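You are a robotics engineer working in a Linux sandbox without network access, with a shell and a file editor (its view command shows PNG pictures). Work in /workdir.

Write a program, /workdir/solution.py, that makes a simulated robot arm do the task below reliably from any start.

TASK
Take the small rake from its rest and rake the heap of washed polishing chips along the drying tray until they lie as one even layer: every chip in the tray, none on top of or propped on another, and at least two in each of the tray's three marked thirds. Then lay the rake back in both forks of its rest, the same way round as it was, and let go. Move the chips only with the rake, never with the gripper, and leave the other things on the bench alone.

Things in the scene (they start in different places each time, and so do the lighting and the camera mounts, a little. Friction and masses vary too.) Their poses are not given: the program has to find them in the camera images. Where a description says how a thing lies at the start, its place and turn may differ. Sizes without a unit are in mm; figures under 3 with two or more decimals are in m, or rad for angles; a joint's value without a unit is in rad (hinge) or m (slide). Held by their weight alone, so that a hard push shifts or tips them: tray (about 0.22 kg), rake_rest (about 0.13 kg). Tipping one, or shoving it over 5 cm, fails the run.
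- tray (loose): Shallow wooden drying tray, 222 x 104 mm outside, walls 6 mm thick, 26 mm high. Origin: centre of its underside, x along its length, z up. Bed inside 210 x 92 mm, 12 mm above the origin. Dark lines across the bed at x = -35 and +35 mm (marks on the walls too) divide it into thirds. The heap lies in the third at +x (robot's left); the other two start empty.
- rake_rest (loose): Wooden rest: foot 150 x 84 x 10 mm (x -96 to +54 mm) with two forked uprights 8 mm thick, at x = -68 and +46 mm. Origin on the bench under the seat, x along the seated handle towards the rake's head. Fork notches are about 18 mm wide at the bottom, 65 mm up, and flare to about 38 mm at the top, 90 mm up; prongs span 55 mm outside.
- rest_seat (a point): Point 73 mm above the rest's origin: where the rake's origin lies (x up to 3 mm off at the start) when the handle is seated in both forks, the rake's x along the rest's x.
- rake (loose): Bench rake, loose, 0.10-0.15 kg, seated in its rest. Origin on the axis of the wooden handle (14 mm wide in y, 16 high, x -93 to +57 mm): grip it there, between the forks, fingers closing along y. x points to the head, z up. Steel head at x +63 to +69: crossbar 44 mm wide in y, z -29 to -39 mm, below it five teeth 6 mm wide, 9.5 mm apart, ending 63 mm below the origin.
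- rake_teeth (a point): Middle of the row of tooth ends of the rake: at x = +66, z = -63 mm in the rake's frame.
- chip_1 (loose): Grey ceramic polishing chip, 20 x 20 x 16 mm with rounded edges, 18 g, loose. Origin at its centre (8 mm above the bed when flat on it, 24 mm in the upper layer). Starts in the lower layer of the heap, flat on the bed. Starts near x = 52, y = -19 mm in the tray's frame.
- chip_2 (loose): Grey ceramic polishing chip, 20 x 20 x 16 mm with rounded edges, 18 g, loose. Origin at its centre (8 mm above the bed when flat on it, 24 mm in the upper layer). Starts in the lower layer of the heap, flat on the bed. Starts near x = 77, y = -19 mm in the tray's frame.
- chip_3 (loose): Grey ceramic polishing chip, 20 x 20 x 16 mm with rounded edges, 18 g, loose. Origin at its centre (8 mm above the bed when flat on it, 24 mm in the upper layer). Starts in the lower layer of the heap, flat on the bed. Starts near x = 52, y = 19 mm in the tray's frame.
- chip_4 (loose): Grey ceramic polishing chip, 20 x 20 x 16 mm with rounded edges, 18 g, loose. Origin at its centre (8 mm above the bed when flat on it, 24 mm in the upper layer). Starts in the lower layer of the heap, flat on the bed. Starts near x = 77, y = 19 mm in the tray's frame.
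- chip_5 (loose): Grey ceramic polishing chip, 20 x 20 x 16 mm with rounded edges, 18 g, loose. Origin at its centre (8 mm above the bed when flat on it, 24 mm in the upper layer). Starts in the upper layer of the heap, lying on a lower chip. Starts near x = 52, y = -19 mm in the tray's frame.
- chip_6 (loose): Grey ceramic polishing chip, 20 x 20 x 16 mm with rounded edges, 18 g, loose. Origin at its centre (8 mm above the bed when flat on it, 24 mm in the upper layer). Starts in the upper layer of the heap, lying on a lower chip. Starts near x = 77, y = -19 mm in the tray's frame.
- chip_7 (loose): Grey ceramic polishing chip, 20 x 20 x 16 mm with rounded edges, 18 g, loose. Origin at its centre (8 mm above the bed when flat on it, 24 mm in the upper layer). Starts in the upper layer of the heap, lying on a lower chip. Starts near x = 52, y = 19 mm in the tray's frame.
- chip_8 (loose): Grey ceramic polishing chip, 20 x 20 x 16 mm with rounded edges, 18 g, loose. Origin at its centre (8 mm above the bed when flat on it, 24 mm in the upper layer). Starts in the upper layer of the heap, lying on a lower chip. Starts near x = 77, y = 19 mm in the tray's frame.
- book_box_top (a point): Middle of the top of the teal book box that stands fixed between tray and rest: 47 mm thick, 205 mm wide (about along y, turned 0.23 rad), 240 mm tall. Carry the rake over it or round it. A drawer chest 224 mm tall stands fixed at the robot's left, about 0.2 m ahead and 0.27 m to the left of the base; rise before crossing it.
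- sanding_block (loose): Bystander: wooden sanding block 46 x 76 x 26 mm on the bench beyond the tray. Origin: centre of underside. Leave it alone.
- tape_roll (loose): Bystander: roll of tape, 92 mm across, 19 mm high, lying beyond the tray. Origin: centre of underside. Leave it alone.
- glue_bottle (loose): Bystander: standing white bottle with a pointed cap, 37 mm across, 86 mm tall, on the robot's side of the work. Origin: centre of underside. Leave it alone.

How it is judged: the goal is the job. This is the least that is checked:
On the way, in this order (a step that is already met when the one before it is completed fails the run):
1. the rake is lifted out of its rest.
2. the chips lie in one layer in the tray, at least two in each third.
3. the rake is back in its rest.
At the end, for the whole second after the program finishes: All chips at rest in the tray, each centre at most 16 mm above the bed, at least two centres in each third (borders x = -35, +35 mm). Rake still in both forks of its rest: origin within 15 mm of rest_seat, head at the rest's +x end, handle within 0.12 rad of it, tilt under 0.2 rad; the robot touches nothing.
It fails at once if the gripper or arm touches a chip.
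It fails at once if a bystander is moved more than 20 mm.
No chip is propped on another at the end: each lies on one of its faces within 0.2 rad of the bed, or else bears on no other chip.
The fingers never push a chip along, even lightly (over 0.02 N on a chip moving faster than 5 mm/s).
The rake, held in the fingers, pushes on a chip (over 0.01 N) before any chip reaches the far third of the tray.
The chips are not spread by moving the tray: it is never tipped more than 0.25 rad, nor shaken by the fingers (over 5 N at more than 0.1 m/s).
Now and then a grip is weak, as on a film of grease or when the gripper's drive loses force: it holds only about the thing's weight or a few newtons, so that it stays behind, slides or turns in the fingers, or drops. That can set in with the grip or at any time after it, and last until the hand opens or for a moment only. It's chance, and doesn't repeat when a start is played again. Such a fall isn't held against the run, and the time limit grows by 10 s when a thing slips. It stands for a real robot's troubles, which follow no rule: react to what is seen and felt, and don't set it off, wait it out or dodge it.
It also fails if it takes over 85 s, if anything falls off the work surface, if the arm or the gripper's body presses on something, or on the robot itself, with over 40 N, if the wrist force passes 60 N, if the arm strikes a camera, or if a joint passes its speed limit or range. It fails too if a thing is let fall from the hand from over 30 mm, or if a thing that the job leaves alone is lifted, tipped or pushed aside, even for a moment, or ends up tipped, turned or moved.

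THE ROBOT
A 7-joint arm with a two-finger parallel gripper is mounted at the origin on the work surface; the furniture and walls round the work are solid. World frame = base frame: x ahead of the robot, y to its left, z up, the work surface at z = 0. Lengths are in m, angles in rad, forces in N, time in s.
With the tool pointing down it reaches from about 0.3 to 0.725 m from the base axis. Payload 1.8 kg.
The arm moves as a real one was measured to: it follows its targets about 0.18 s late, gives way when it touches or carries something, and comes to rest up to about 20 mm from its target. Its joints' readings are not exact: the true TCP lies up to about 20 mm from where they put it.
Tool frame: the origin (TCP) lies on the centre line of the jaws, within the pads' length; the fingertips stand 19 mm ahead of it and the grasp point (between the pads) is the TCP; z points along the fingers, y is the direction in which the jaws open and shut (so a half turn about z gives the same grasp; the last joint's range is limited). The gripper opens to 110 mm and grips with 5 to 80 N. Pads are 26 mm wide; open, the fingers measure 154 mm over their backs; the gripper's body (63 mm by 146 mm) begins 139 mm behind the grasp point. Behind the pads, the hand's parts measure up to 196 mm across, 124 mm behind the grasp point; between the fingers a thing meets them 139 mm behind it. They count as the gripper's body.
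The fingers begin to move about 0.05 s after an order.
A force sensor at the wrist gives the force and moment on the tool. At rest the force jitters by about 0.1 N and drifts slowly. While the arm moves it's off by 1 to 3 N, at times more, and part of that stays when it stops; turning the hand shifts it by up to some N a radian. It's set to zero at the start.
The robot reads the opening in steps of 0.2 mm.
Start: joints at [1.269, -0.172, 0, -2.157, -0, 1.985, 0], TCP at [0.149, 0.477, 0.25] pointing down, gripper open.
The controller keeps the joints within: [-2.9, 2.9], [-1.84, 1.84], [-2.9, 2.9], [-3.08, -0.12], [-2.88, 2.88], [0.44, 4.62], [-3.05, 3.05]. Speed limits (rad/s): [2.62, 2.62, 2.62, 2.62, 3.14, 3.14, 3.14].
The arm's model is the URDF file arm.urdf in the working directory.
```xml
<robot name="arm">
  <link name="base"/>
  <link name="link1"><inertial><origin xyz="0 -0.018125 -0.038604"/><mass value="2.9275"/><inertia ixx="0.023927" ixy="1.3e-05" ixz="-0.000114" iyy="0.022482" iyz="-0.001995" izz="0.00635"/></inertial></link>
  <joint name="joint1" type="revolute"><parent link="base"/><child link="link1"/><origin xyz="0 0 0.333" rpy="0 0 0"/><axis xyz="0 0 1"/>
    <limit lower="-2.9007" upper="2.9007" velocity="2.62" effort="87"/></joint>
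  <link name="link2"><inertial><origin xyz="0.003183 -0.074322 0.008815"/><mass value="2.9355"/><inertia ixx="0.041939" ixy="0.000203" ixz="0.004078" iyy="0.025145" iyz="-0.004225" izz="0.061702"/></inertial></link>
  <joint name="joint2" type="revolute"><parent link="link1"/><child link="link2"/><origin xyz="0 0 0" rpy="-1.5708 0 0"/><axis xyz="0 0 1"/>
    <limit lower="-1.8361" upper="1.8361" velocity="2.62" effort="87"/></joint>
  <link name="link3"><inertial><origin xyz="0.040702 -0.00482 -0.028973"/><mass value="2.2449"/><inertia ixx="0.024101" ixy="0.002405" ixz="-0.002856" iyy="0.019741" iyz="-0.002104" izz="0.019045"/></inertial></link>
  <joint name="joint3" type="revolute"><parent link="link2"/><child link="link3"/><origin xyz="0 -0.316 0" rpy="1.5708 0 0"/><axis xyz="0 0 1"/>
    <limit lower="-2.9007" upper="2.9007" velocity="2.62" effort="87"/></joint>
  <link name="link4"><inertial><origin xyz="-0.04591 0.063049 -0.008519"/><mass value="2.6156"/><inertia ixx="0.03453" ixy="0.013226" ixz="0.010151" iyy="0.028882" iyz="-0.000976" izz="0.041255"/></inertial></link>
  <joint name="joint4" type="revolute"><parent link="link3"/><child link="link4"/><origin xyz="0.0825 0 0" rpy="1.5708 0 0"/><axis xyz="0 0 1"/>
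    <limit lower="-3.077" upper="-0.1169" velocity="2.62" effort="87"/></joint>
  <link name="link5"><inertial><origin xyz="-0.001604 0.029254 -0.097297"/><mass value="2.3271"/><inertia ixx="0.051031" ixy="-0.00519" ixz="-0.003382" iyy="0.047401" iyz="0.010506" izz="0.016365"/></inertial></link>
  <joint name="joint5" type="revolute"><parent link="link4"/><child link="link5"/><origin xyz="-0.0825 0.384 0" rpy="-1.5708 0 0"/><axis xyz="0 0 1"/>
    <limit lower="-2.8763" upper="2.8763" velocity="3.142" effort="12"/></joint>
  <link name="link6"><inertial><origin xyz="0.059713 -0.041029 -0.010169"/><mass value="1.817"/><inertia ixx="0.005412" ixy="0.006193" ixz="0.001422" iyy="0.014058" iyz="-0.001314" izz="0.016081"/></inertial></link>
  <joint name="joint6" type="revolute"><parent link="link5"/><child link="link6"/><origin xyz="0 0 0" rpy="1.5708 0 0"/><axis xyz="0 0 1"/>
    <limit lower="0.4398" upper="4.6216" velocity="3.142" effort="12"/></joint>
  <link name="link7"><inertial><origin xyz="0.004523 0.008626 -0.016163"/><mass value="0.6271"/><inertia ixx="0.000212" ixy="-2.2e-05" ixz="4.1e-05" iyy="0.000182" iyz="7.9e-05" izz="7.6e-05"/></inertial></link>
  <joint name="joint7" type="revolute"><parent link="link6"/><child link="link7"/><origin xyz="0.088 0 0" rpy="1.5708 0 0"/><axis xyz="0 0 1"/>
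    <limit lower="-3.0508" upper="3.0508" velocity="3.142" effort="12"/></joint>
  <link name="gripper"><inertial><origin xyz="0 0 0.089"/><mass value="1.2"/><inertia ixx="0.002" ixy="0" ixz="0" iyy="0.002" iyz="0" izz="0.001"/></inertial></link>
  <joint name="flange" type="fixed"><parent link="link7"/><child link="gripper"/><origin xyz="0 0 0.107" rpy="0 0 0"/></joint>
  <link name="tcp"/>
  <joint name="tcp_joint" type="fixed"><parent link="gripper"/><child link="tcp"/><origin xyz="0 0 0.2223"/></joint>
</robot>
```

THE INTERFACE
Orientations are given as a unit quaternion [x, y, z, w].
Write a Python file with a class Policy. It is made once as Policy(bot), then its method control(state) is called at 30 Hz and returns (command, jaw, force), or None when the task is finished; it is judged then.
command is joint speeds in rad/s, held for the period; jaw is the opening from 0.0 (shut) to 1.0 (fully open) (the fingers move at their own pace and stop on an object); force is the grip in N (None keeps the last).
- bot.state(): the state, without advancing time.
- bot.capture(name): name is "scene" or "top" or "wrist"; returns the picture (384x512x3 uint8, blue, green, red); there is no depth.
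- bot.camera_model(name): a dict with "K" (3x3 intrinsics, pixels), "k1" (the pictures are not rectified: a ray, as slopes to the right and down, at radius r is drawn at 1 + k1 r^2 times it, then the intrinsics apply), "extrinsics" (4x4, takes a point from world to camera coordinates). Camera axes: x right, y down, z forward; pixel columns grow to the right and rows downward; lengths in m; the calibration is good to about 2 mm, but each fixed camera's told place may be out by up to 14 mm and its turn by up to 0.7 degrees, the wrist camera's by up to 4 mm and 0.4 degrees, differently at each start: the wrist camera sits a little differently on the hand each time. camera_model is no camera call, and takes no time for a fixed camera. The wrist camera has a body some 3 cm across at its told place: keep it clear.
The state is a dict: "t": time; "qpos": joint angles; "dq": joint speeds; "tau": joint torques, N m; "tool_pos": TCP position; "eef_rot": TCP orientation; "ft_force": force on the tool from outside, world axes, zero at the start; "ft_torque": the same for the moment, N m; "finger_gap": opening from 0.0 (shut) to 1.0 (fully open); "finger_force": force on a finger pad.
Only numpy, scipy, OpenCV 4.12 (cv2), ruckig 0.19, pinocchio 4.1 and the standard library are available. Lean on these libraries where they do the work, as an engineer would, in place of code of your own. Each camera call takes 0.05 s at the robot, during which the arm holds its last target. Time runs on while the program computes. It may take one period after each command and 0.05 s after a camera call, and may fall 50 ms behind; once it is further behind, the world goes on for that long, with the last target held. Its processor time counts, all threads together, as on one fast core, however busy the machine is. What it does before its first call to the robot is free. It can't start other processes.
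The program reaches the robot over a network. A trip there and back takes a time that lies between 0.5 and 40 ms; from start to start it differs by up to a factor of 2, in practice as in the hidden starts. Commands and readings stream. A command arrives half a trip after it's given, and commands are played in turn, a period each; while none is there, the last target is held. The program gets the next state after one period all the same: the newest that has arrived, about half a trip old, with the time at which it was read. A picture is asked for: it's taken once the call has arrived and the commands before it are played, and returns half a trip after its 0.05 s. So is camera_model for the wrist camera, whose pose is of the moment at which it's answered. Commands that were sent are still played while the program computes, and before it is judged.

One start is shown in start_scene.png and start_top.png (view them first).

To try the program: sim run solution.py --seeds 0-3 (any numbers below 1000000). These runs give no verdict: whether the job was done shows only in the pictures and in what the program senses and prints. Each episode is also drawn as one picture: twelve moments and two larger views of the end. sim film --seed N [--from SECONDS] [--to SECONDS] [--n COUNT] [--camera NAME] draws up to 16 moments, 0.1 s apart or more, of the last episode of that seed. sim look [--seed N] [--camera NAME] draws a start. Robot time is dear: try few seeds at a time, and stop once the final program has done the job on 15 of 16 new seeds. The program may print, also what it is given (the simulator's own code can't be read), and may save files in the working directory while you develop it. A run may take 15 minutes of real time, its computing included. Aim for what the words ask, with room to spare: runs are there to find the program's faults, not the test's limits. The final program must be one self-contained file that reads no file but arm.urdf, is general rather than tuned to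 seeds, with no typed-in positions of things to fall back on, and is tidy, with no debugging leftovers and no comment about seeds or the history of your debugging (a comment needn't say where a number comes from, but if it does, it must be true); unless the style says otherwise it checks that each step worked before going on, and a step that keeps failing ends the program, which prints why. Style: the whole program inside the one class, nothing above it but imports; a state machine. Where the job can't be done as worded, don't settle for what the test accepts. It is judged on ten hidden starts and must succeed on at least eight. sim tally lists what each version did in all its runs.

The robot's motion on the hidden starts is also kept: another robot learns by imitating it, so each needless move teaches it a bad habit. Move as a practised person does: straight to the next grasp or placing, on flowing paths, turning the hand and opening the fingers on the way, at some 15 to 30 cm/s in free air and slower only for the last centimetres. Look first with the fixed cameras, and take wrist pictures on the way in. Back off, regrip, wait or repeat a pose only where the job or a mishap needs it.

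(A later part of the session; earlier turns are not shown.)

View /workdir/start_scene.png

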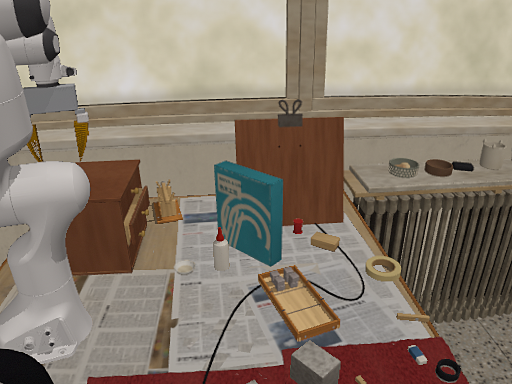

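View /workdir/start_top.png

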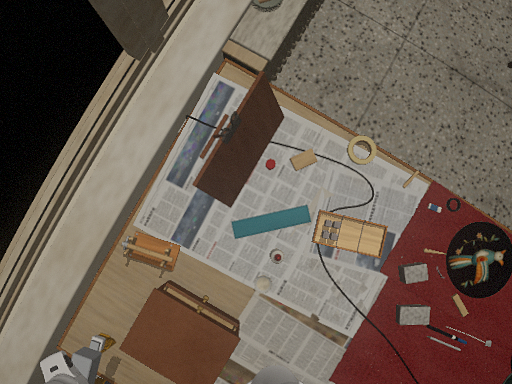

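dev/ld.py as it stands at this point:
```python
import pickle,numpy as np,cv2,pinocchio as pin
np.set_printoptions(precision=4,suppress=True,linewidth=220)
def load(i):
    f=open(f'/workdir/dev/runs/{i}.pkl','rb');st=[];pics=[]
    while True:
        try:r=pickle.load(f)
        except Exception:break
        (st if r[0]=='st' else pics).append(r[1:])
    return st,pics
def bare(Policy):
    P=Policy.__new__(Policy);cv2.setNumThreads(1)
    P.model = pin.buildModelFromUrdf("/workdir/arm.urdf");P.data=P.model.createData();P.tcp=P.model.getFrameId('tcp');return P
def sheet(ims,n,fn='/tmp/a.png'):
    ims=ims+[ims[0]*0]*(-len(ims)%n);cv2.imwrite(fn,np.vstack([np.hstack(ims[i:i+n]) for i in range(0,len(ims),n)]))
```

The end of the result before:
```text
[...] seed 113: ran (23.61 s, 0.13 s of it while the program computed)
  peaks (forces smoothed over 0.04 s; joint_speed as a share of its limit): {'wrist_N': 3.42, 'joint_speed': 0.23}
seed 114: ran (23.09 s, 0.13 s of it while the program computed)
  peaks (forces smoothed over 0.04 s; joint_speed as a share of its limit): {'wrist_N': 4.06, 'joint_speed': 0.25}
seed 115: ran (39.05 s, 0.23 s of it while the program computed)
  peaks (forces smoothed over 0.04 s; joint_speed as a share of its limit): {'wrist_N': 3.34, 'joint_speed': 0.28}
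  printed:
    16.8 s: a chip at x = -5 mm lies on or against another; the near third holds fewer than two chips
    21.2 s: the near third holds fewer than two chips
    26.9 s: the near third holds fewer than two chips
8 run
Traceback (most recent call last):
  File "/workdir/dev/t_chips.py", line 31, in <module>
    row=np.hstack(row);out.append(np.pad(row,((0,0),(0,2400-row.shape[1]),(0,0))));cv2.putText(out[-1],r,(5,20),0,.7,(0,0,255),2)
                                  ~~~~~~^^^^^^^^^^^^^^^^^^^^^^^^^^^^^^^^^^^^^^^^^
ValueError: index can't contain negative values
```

```bash
cd /workdir && sim film --seed 115 --from 12.6 --to 15.6 --n 16 --camera wrist; ls pics | grep _115
```

```text
picture: /workdir/pics/part_7_115.png
film_71_115.png
part_7_115.png
```

View /workdir/pics/part_7_115.png

View /workdir/pics/film_71_115.png

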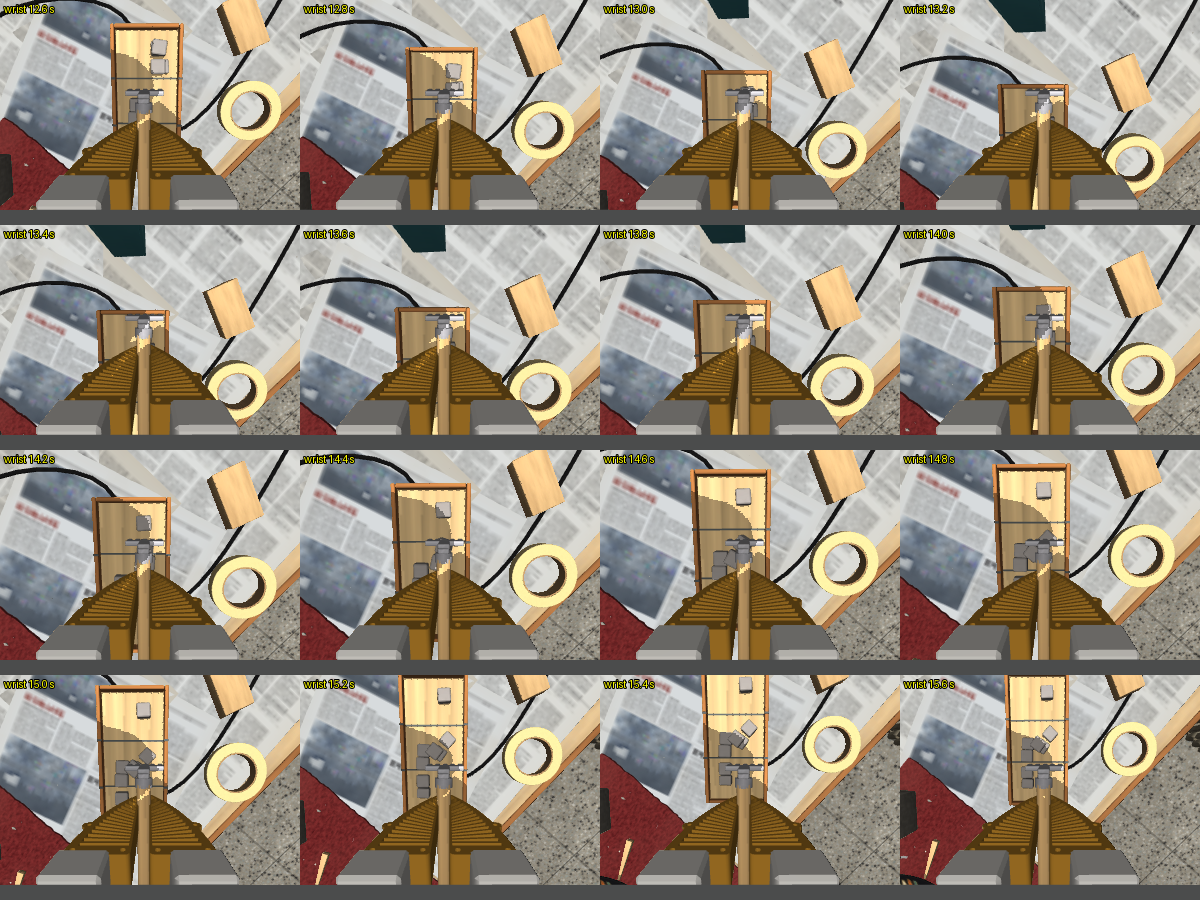

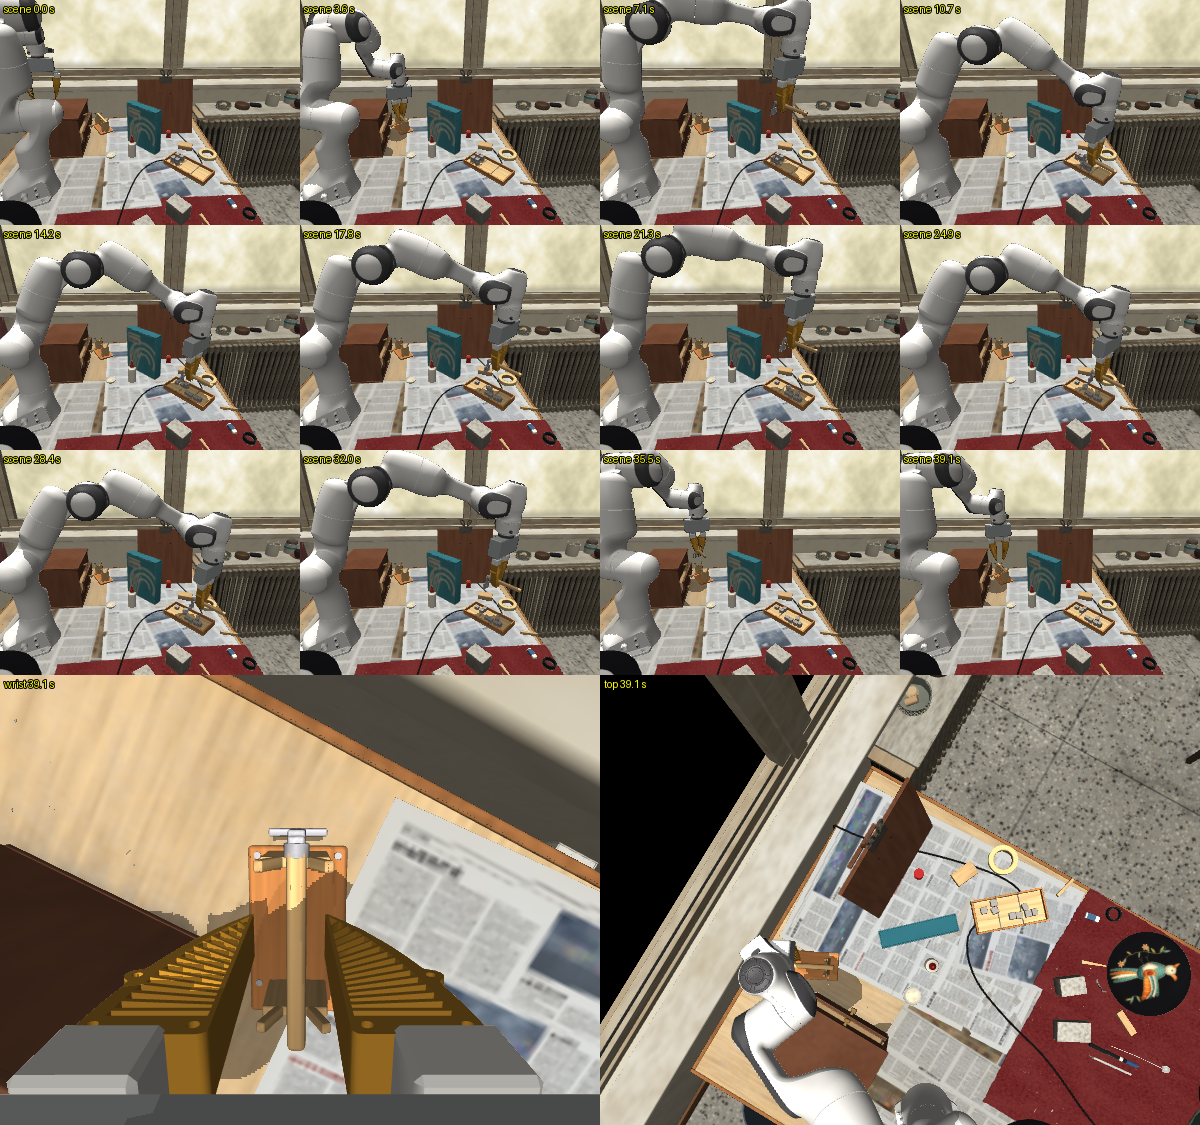

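```bash
cd /workdir && sim run solution.py --seeds 116-123 | grep -v drawn; sim tally | tail -4; sim film --seed 116 --from 22 --n 1 --camera scene
```

```text
seed 116: ran (23.02 s, 0.13 s of it while the program computed)
  peaks (forces smoothed over 0.04 s; joint_speed as a share of its limit): {'wrist_N': 3.19, 'joint_speed': 0.25}
seed 117: ran (23.1 s, 0.13 s of it while the program computed)
  peaks (forces smoothed over 0.04 s; joint_speed as a share of its limit): {'wrist_N': 3.85, 'joint_speed': 0.22}
seed 118: ran (23.43 s, 0.13 s of it while the program computed)
  peaks (forces smoothed over 0.04 s; joint_speed as a share of its limit): {'wrist_N': 2.85, 'joint_speed': 0.33}
seed 119: ran (22.63 s, 0.13 s of it while the program computed)
  peaks (forces smoothed over 0.04 s; joint_speed as a share of its limit): {'wrist_N': 3.11, 'joint_speed': 0.24}
seed 120: ran (23.79 s, 0.13 s of it while the program computed)
  peaks (forces smoothed over 0.04 s; joint_speed as a share of its limit): {'wrist_N': 2.9, 'joint_speed': 0.25}
seed 121: ran (27.43 s, 0.13 s of it while the program computed)
  peaks (forces smoothed over 0.04 s; joint_speed as a share of its limit): {'wrist_N': 2.5, 'joint_speed': 0.25}
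  printed:
    4.1 s: the hold is bad; regripping in the rest
seed 122: ran (23.2 s, 0.12 s of it while the program computed)
  peaks (forces smoothed over 0.04 s; joint_speed as a share of its limit): {'wrist_N': 3.43, 'joint_speed': 0.28}
seed 123: ran (23.47 s, 0.13 s of it while the program computed)
  peaks (forces smoothed over 0.04 s; joint_speed as a share of its limit): {'wrist_N': 3.11, 'joint_speed': 0.22}
8 run
version 14, solution.py: 8 runs, on seeds 100-107; peak wrist force 5 N, highest fall 5 mm, largest shift of a thing to be left alone 0 mm
version 15, dev/try.py: 2 runs, on seeds 100,103; peak wrist force 2 N, highest fall 0 mm, largest shift of a thing to be left alone 0 mm
version 16, dev/try.py: 3 runs, on seeds 28,100,103; peak wrist force 4 N, highest fall 6 mm, largest shift of a thing to be left alone 0 mm
version 17, solution.py as it stands: 16 runs, on seeds 108-123; peak wrist force 4 N, highest fall 5 mm, largest shift of a thing to be left alone 0 mm
picture: /workdir/pics/part_8_116.png
```

```bash
cd /workdir && python3 - <<'E'
import sys,glob,os,subprocess,re;sys.path[:0]=['dev','.']
from ld import *
rows=[]
for s in range(108,124):
    f=max(glob.glob(f'pics/film_*_{s}.png'),key=os.path.getmtime);im=cv2.imread(f);top=im[675:,600:];w=im[675:,:600]
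    t={115:38,121:26.5}.get(s,22)
    o=subprocess.run(f'sim film --seed {s} --from {t} --n 1 --camera scene',shell=True,capture_output=True,text=True).stdout;sc=cv2.imread(re.search(r'/\S+png',o)[0])
    if s==108:print(sc.shape)
    H,W=sc.shape[:2]
    row=np.hstack([cv2.resize(top[185:295,325:465],(420,330),interpolation=cv2.INTER_CUBIC),cv2.resize(w[60:420,210:390],(165,330))]);cv2.putText(row,str(s),(5,25),0,.9,(0,0,255),2);rows.append(row)
sheet(rows,4)
E
```

View /tmp/a.png

```text
(450, 1200, 3)
```

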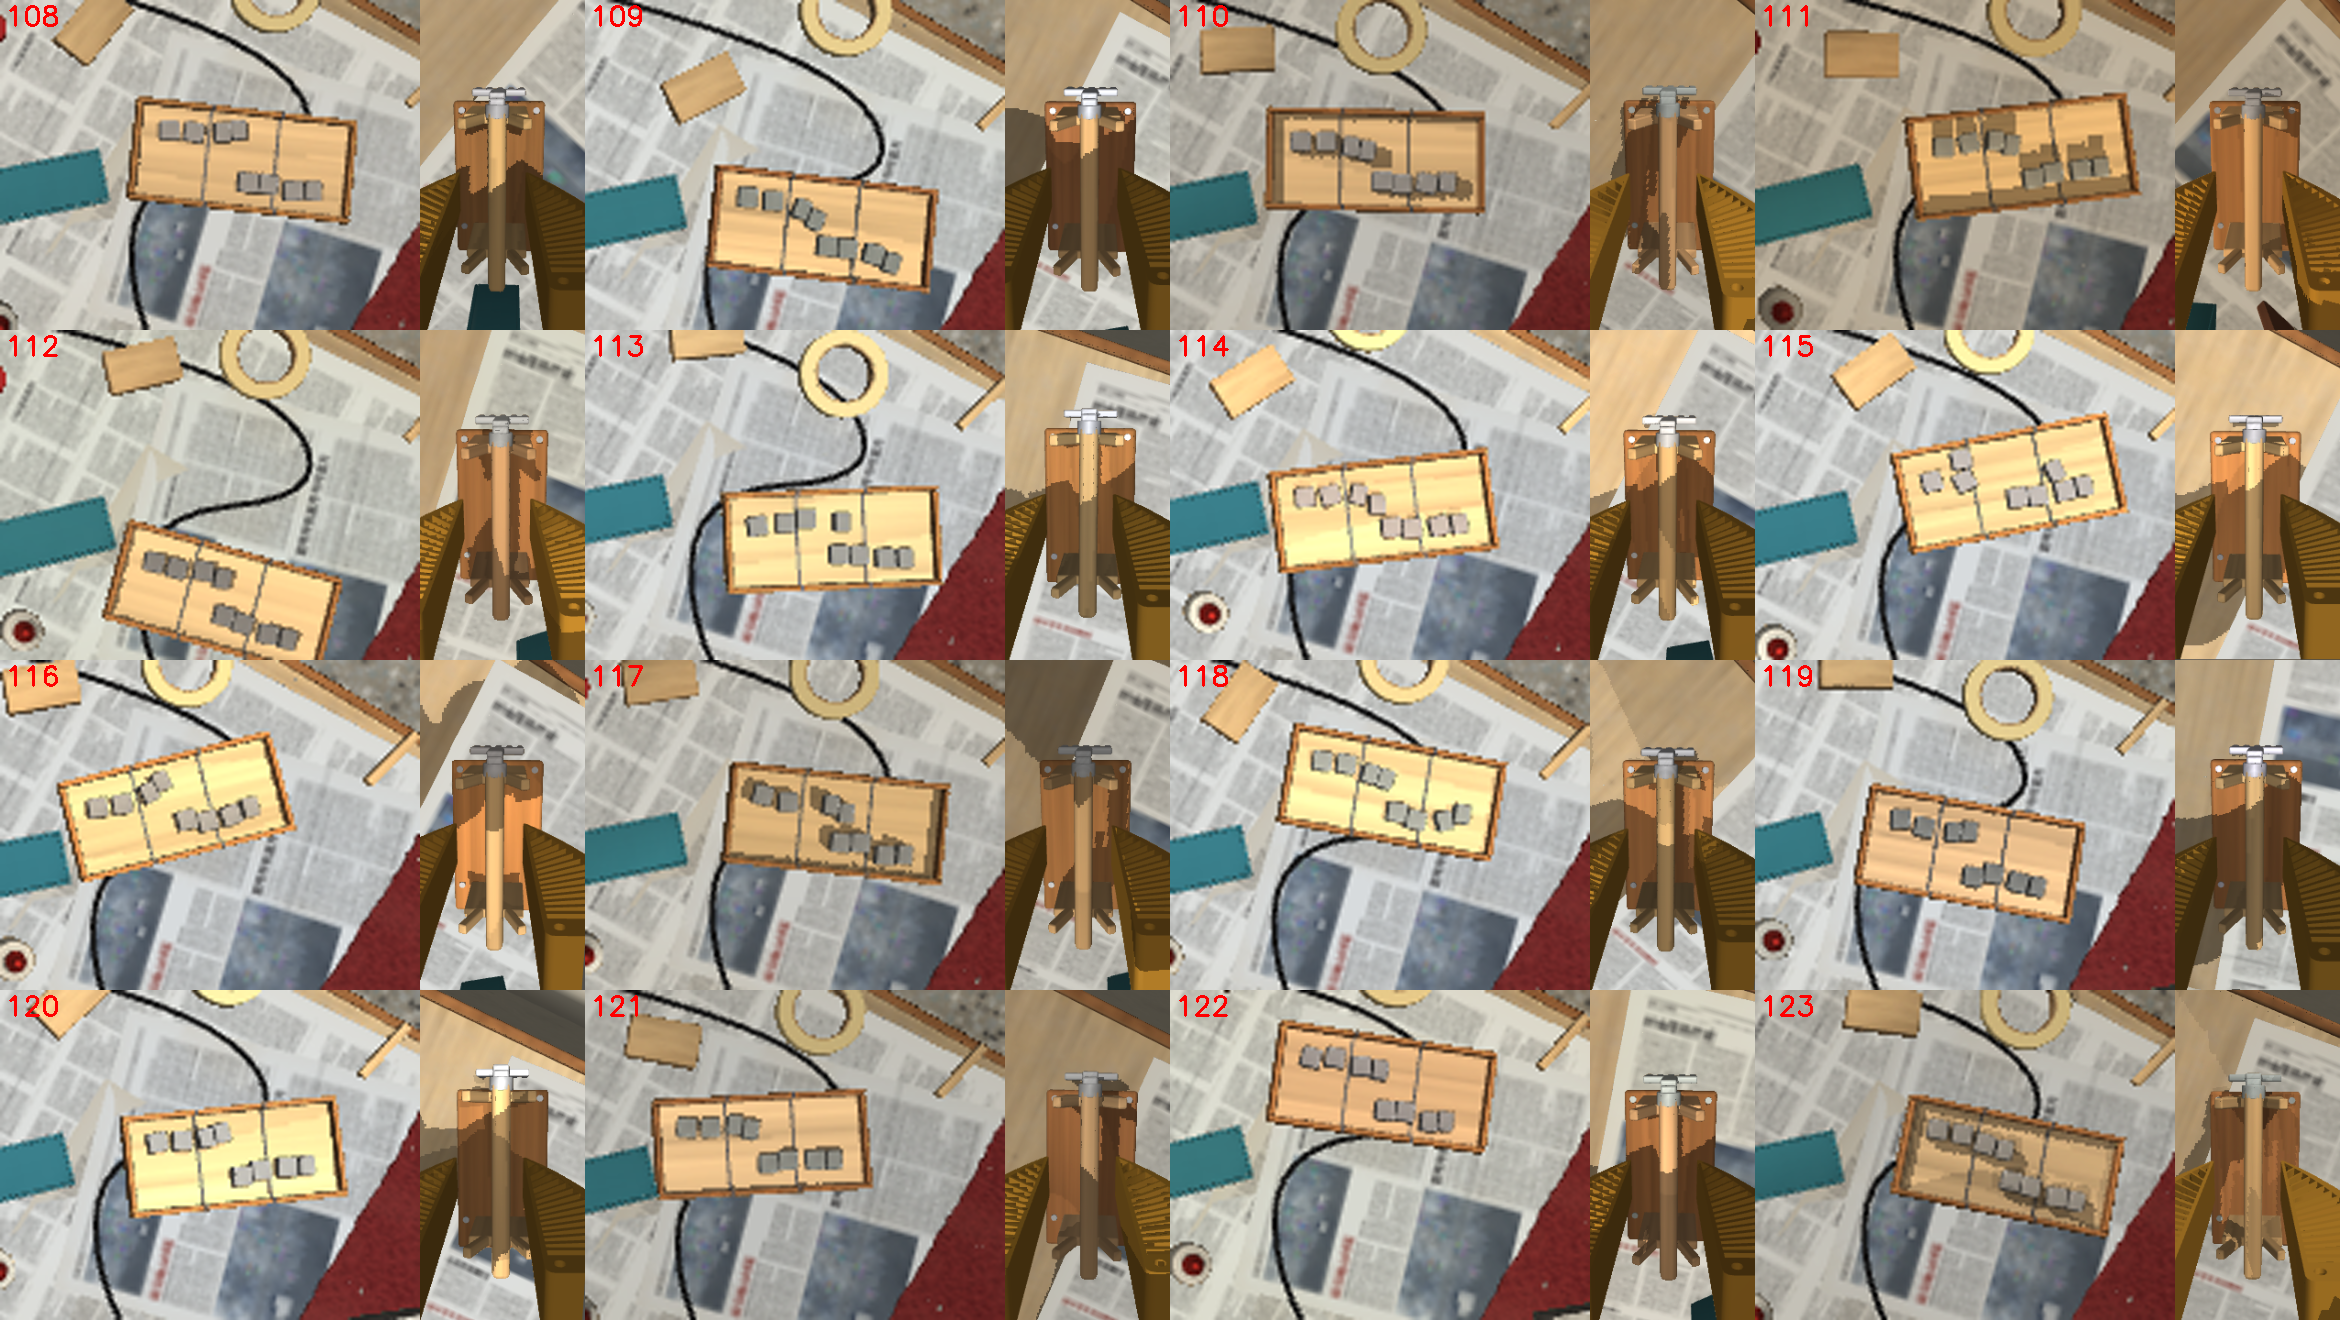

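```bash
cd /workdir && python3 - <<'E'
import sys,glob,os;sys.path[:0]=['dev','.']
from ld import *
rows=[]
for s in range(108,124):
    sc=cv2.imread(max(glob.glob(f'pics/part_*_{s}.png'),key=os.path.getmtime))[:,:600]
    row=cv2.resize(sc[280:390,305:455],(540,396),interpolation=cv2.INTER_CUBIC);cv2.putText(row,str(s),(5,25),0,.9,(0,0,255),2);rows.append(row)
sheet(rows,4)
E
sim tally; grep -n "#" solution.py | grep -v -- "-----" | wc -l; grep -n "open(\|print(" solution.py
```

View /tmp/a.png

```text
versions 1-5: 10 runs
version 6, dev/try.py: 8 runs, on seeds 8-15; peak wrist force 33 N, highest fall 5 mm, largest shift of a thing to be left alone 0 mm
version 7, dev/try.py: 4 runs, on seeds 10,13,28,34; peak wrist force 3 N, highest fall 5 mm, largest shift of a thing to be left alone 0 mm
version 8, dev/try.py: 6 runs, on seeds 16-21; peak wrist force 3 N, highest fall 258 mm, largest shift of a thing to be left alone 0 mm
version 9, dev/try.py: 4 runs, on seeds 22-25; peak wrist force 53 N, highest fall 221 mm, largest shift of a thing to be left alone 2 mm
version 10, dev/try.py: 4 runs, on seeds 22-23,26-27; peak wrist force 4 N, highest fall 231 mm, largest shift of a thing to be left alone 0 mm
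version 11, dev/try.py: 4 runs, on seeds 10,26-28; peak wrist force 4 N, highest fall 4 mm, largest shift of a thing to be left alone 0 mm
version 12, dev/try.py: 6 runs, on seeds 26,29-33; peak wrist force 4 N, highest fall 5 mm, largest shift of a thing to be left alone 0 mm
version 13, dev/try.py: 4 runs, on seeds 18,22,35-36; peak wrist force 7 N, highest fall 221 mm, largest shift of a thing to be left alone 15 mm
version 14, solution.py: 8 runs, on seeds 100-107; peak wrist force 5 N, highest fall 5 mm, largest shift of a thing to be left alone 0 mm
version 15, dev/try.py: 2 runs, on seeds 100,103; peak wrist force 2 N, highest fall 0 mm, largest shift of a thing to be left alone 0 mm
version 16, dev/try.py: 3 runs, on seeds 28,100,103; peak wrist force 4 N, highest fall 6 mm, largest shift of a thing to be left alone 0 mm
version 17, solution.py as it stands: 16 runs, on seeds 108-123; peak wrist force 4 N, highest fall 5 mm, largest shift of a thing to be left alone 0 mm
34
117:            print(f"Stopped in state '{self.phase}' at {self.state['t']:.1f} s: {failure}")
120:        print(f"{self.state['t']:.1f} s: {text}")
```

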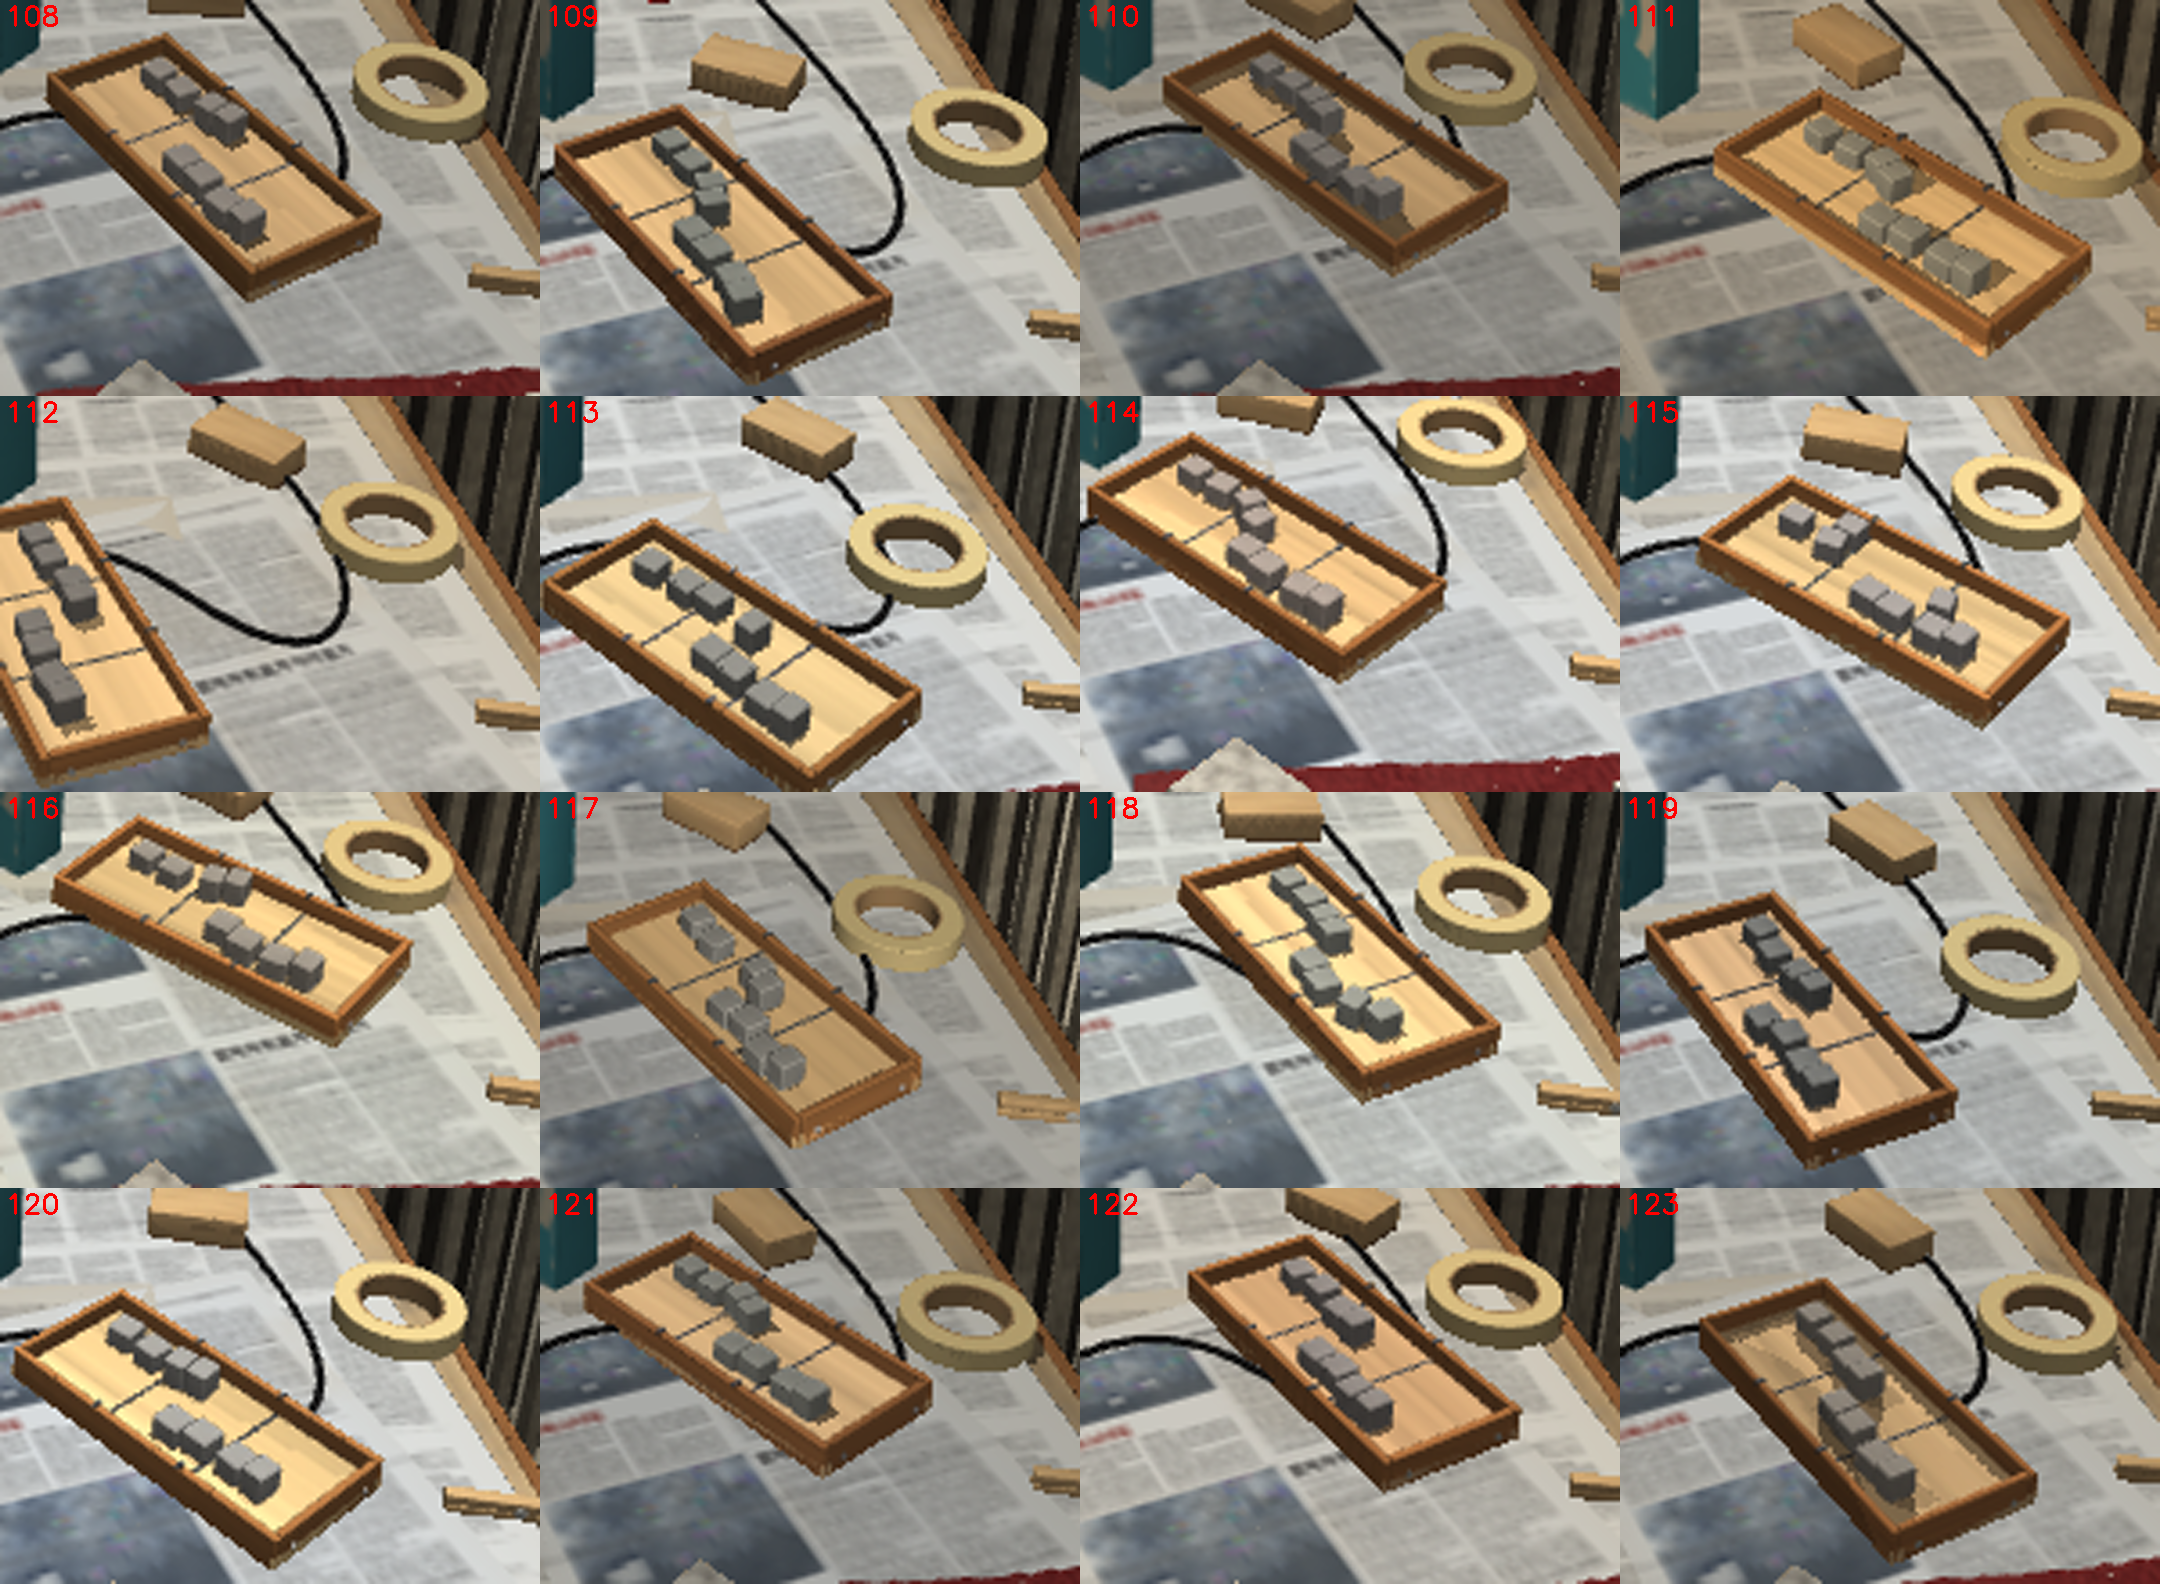

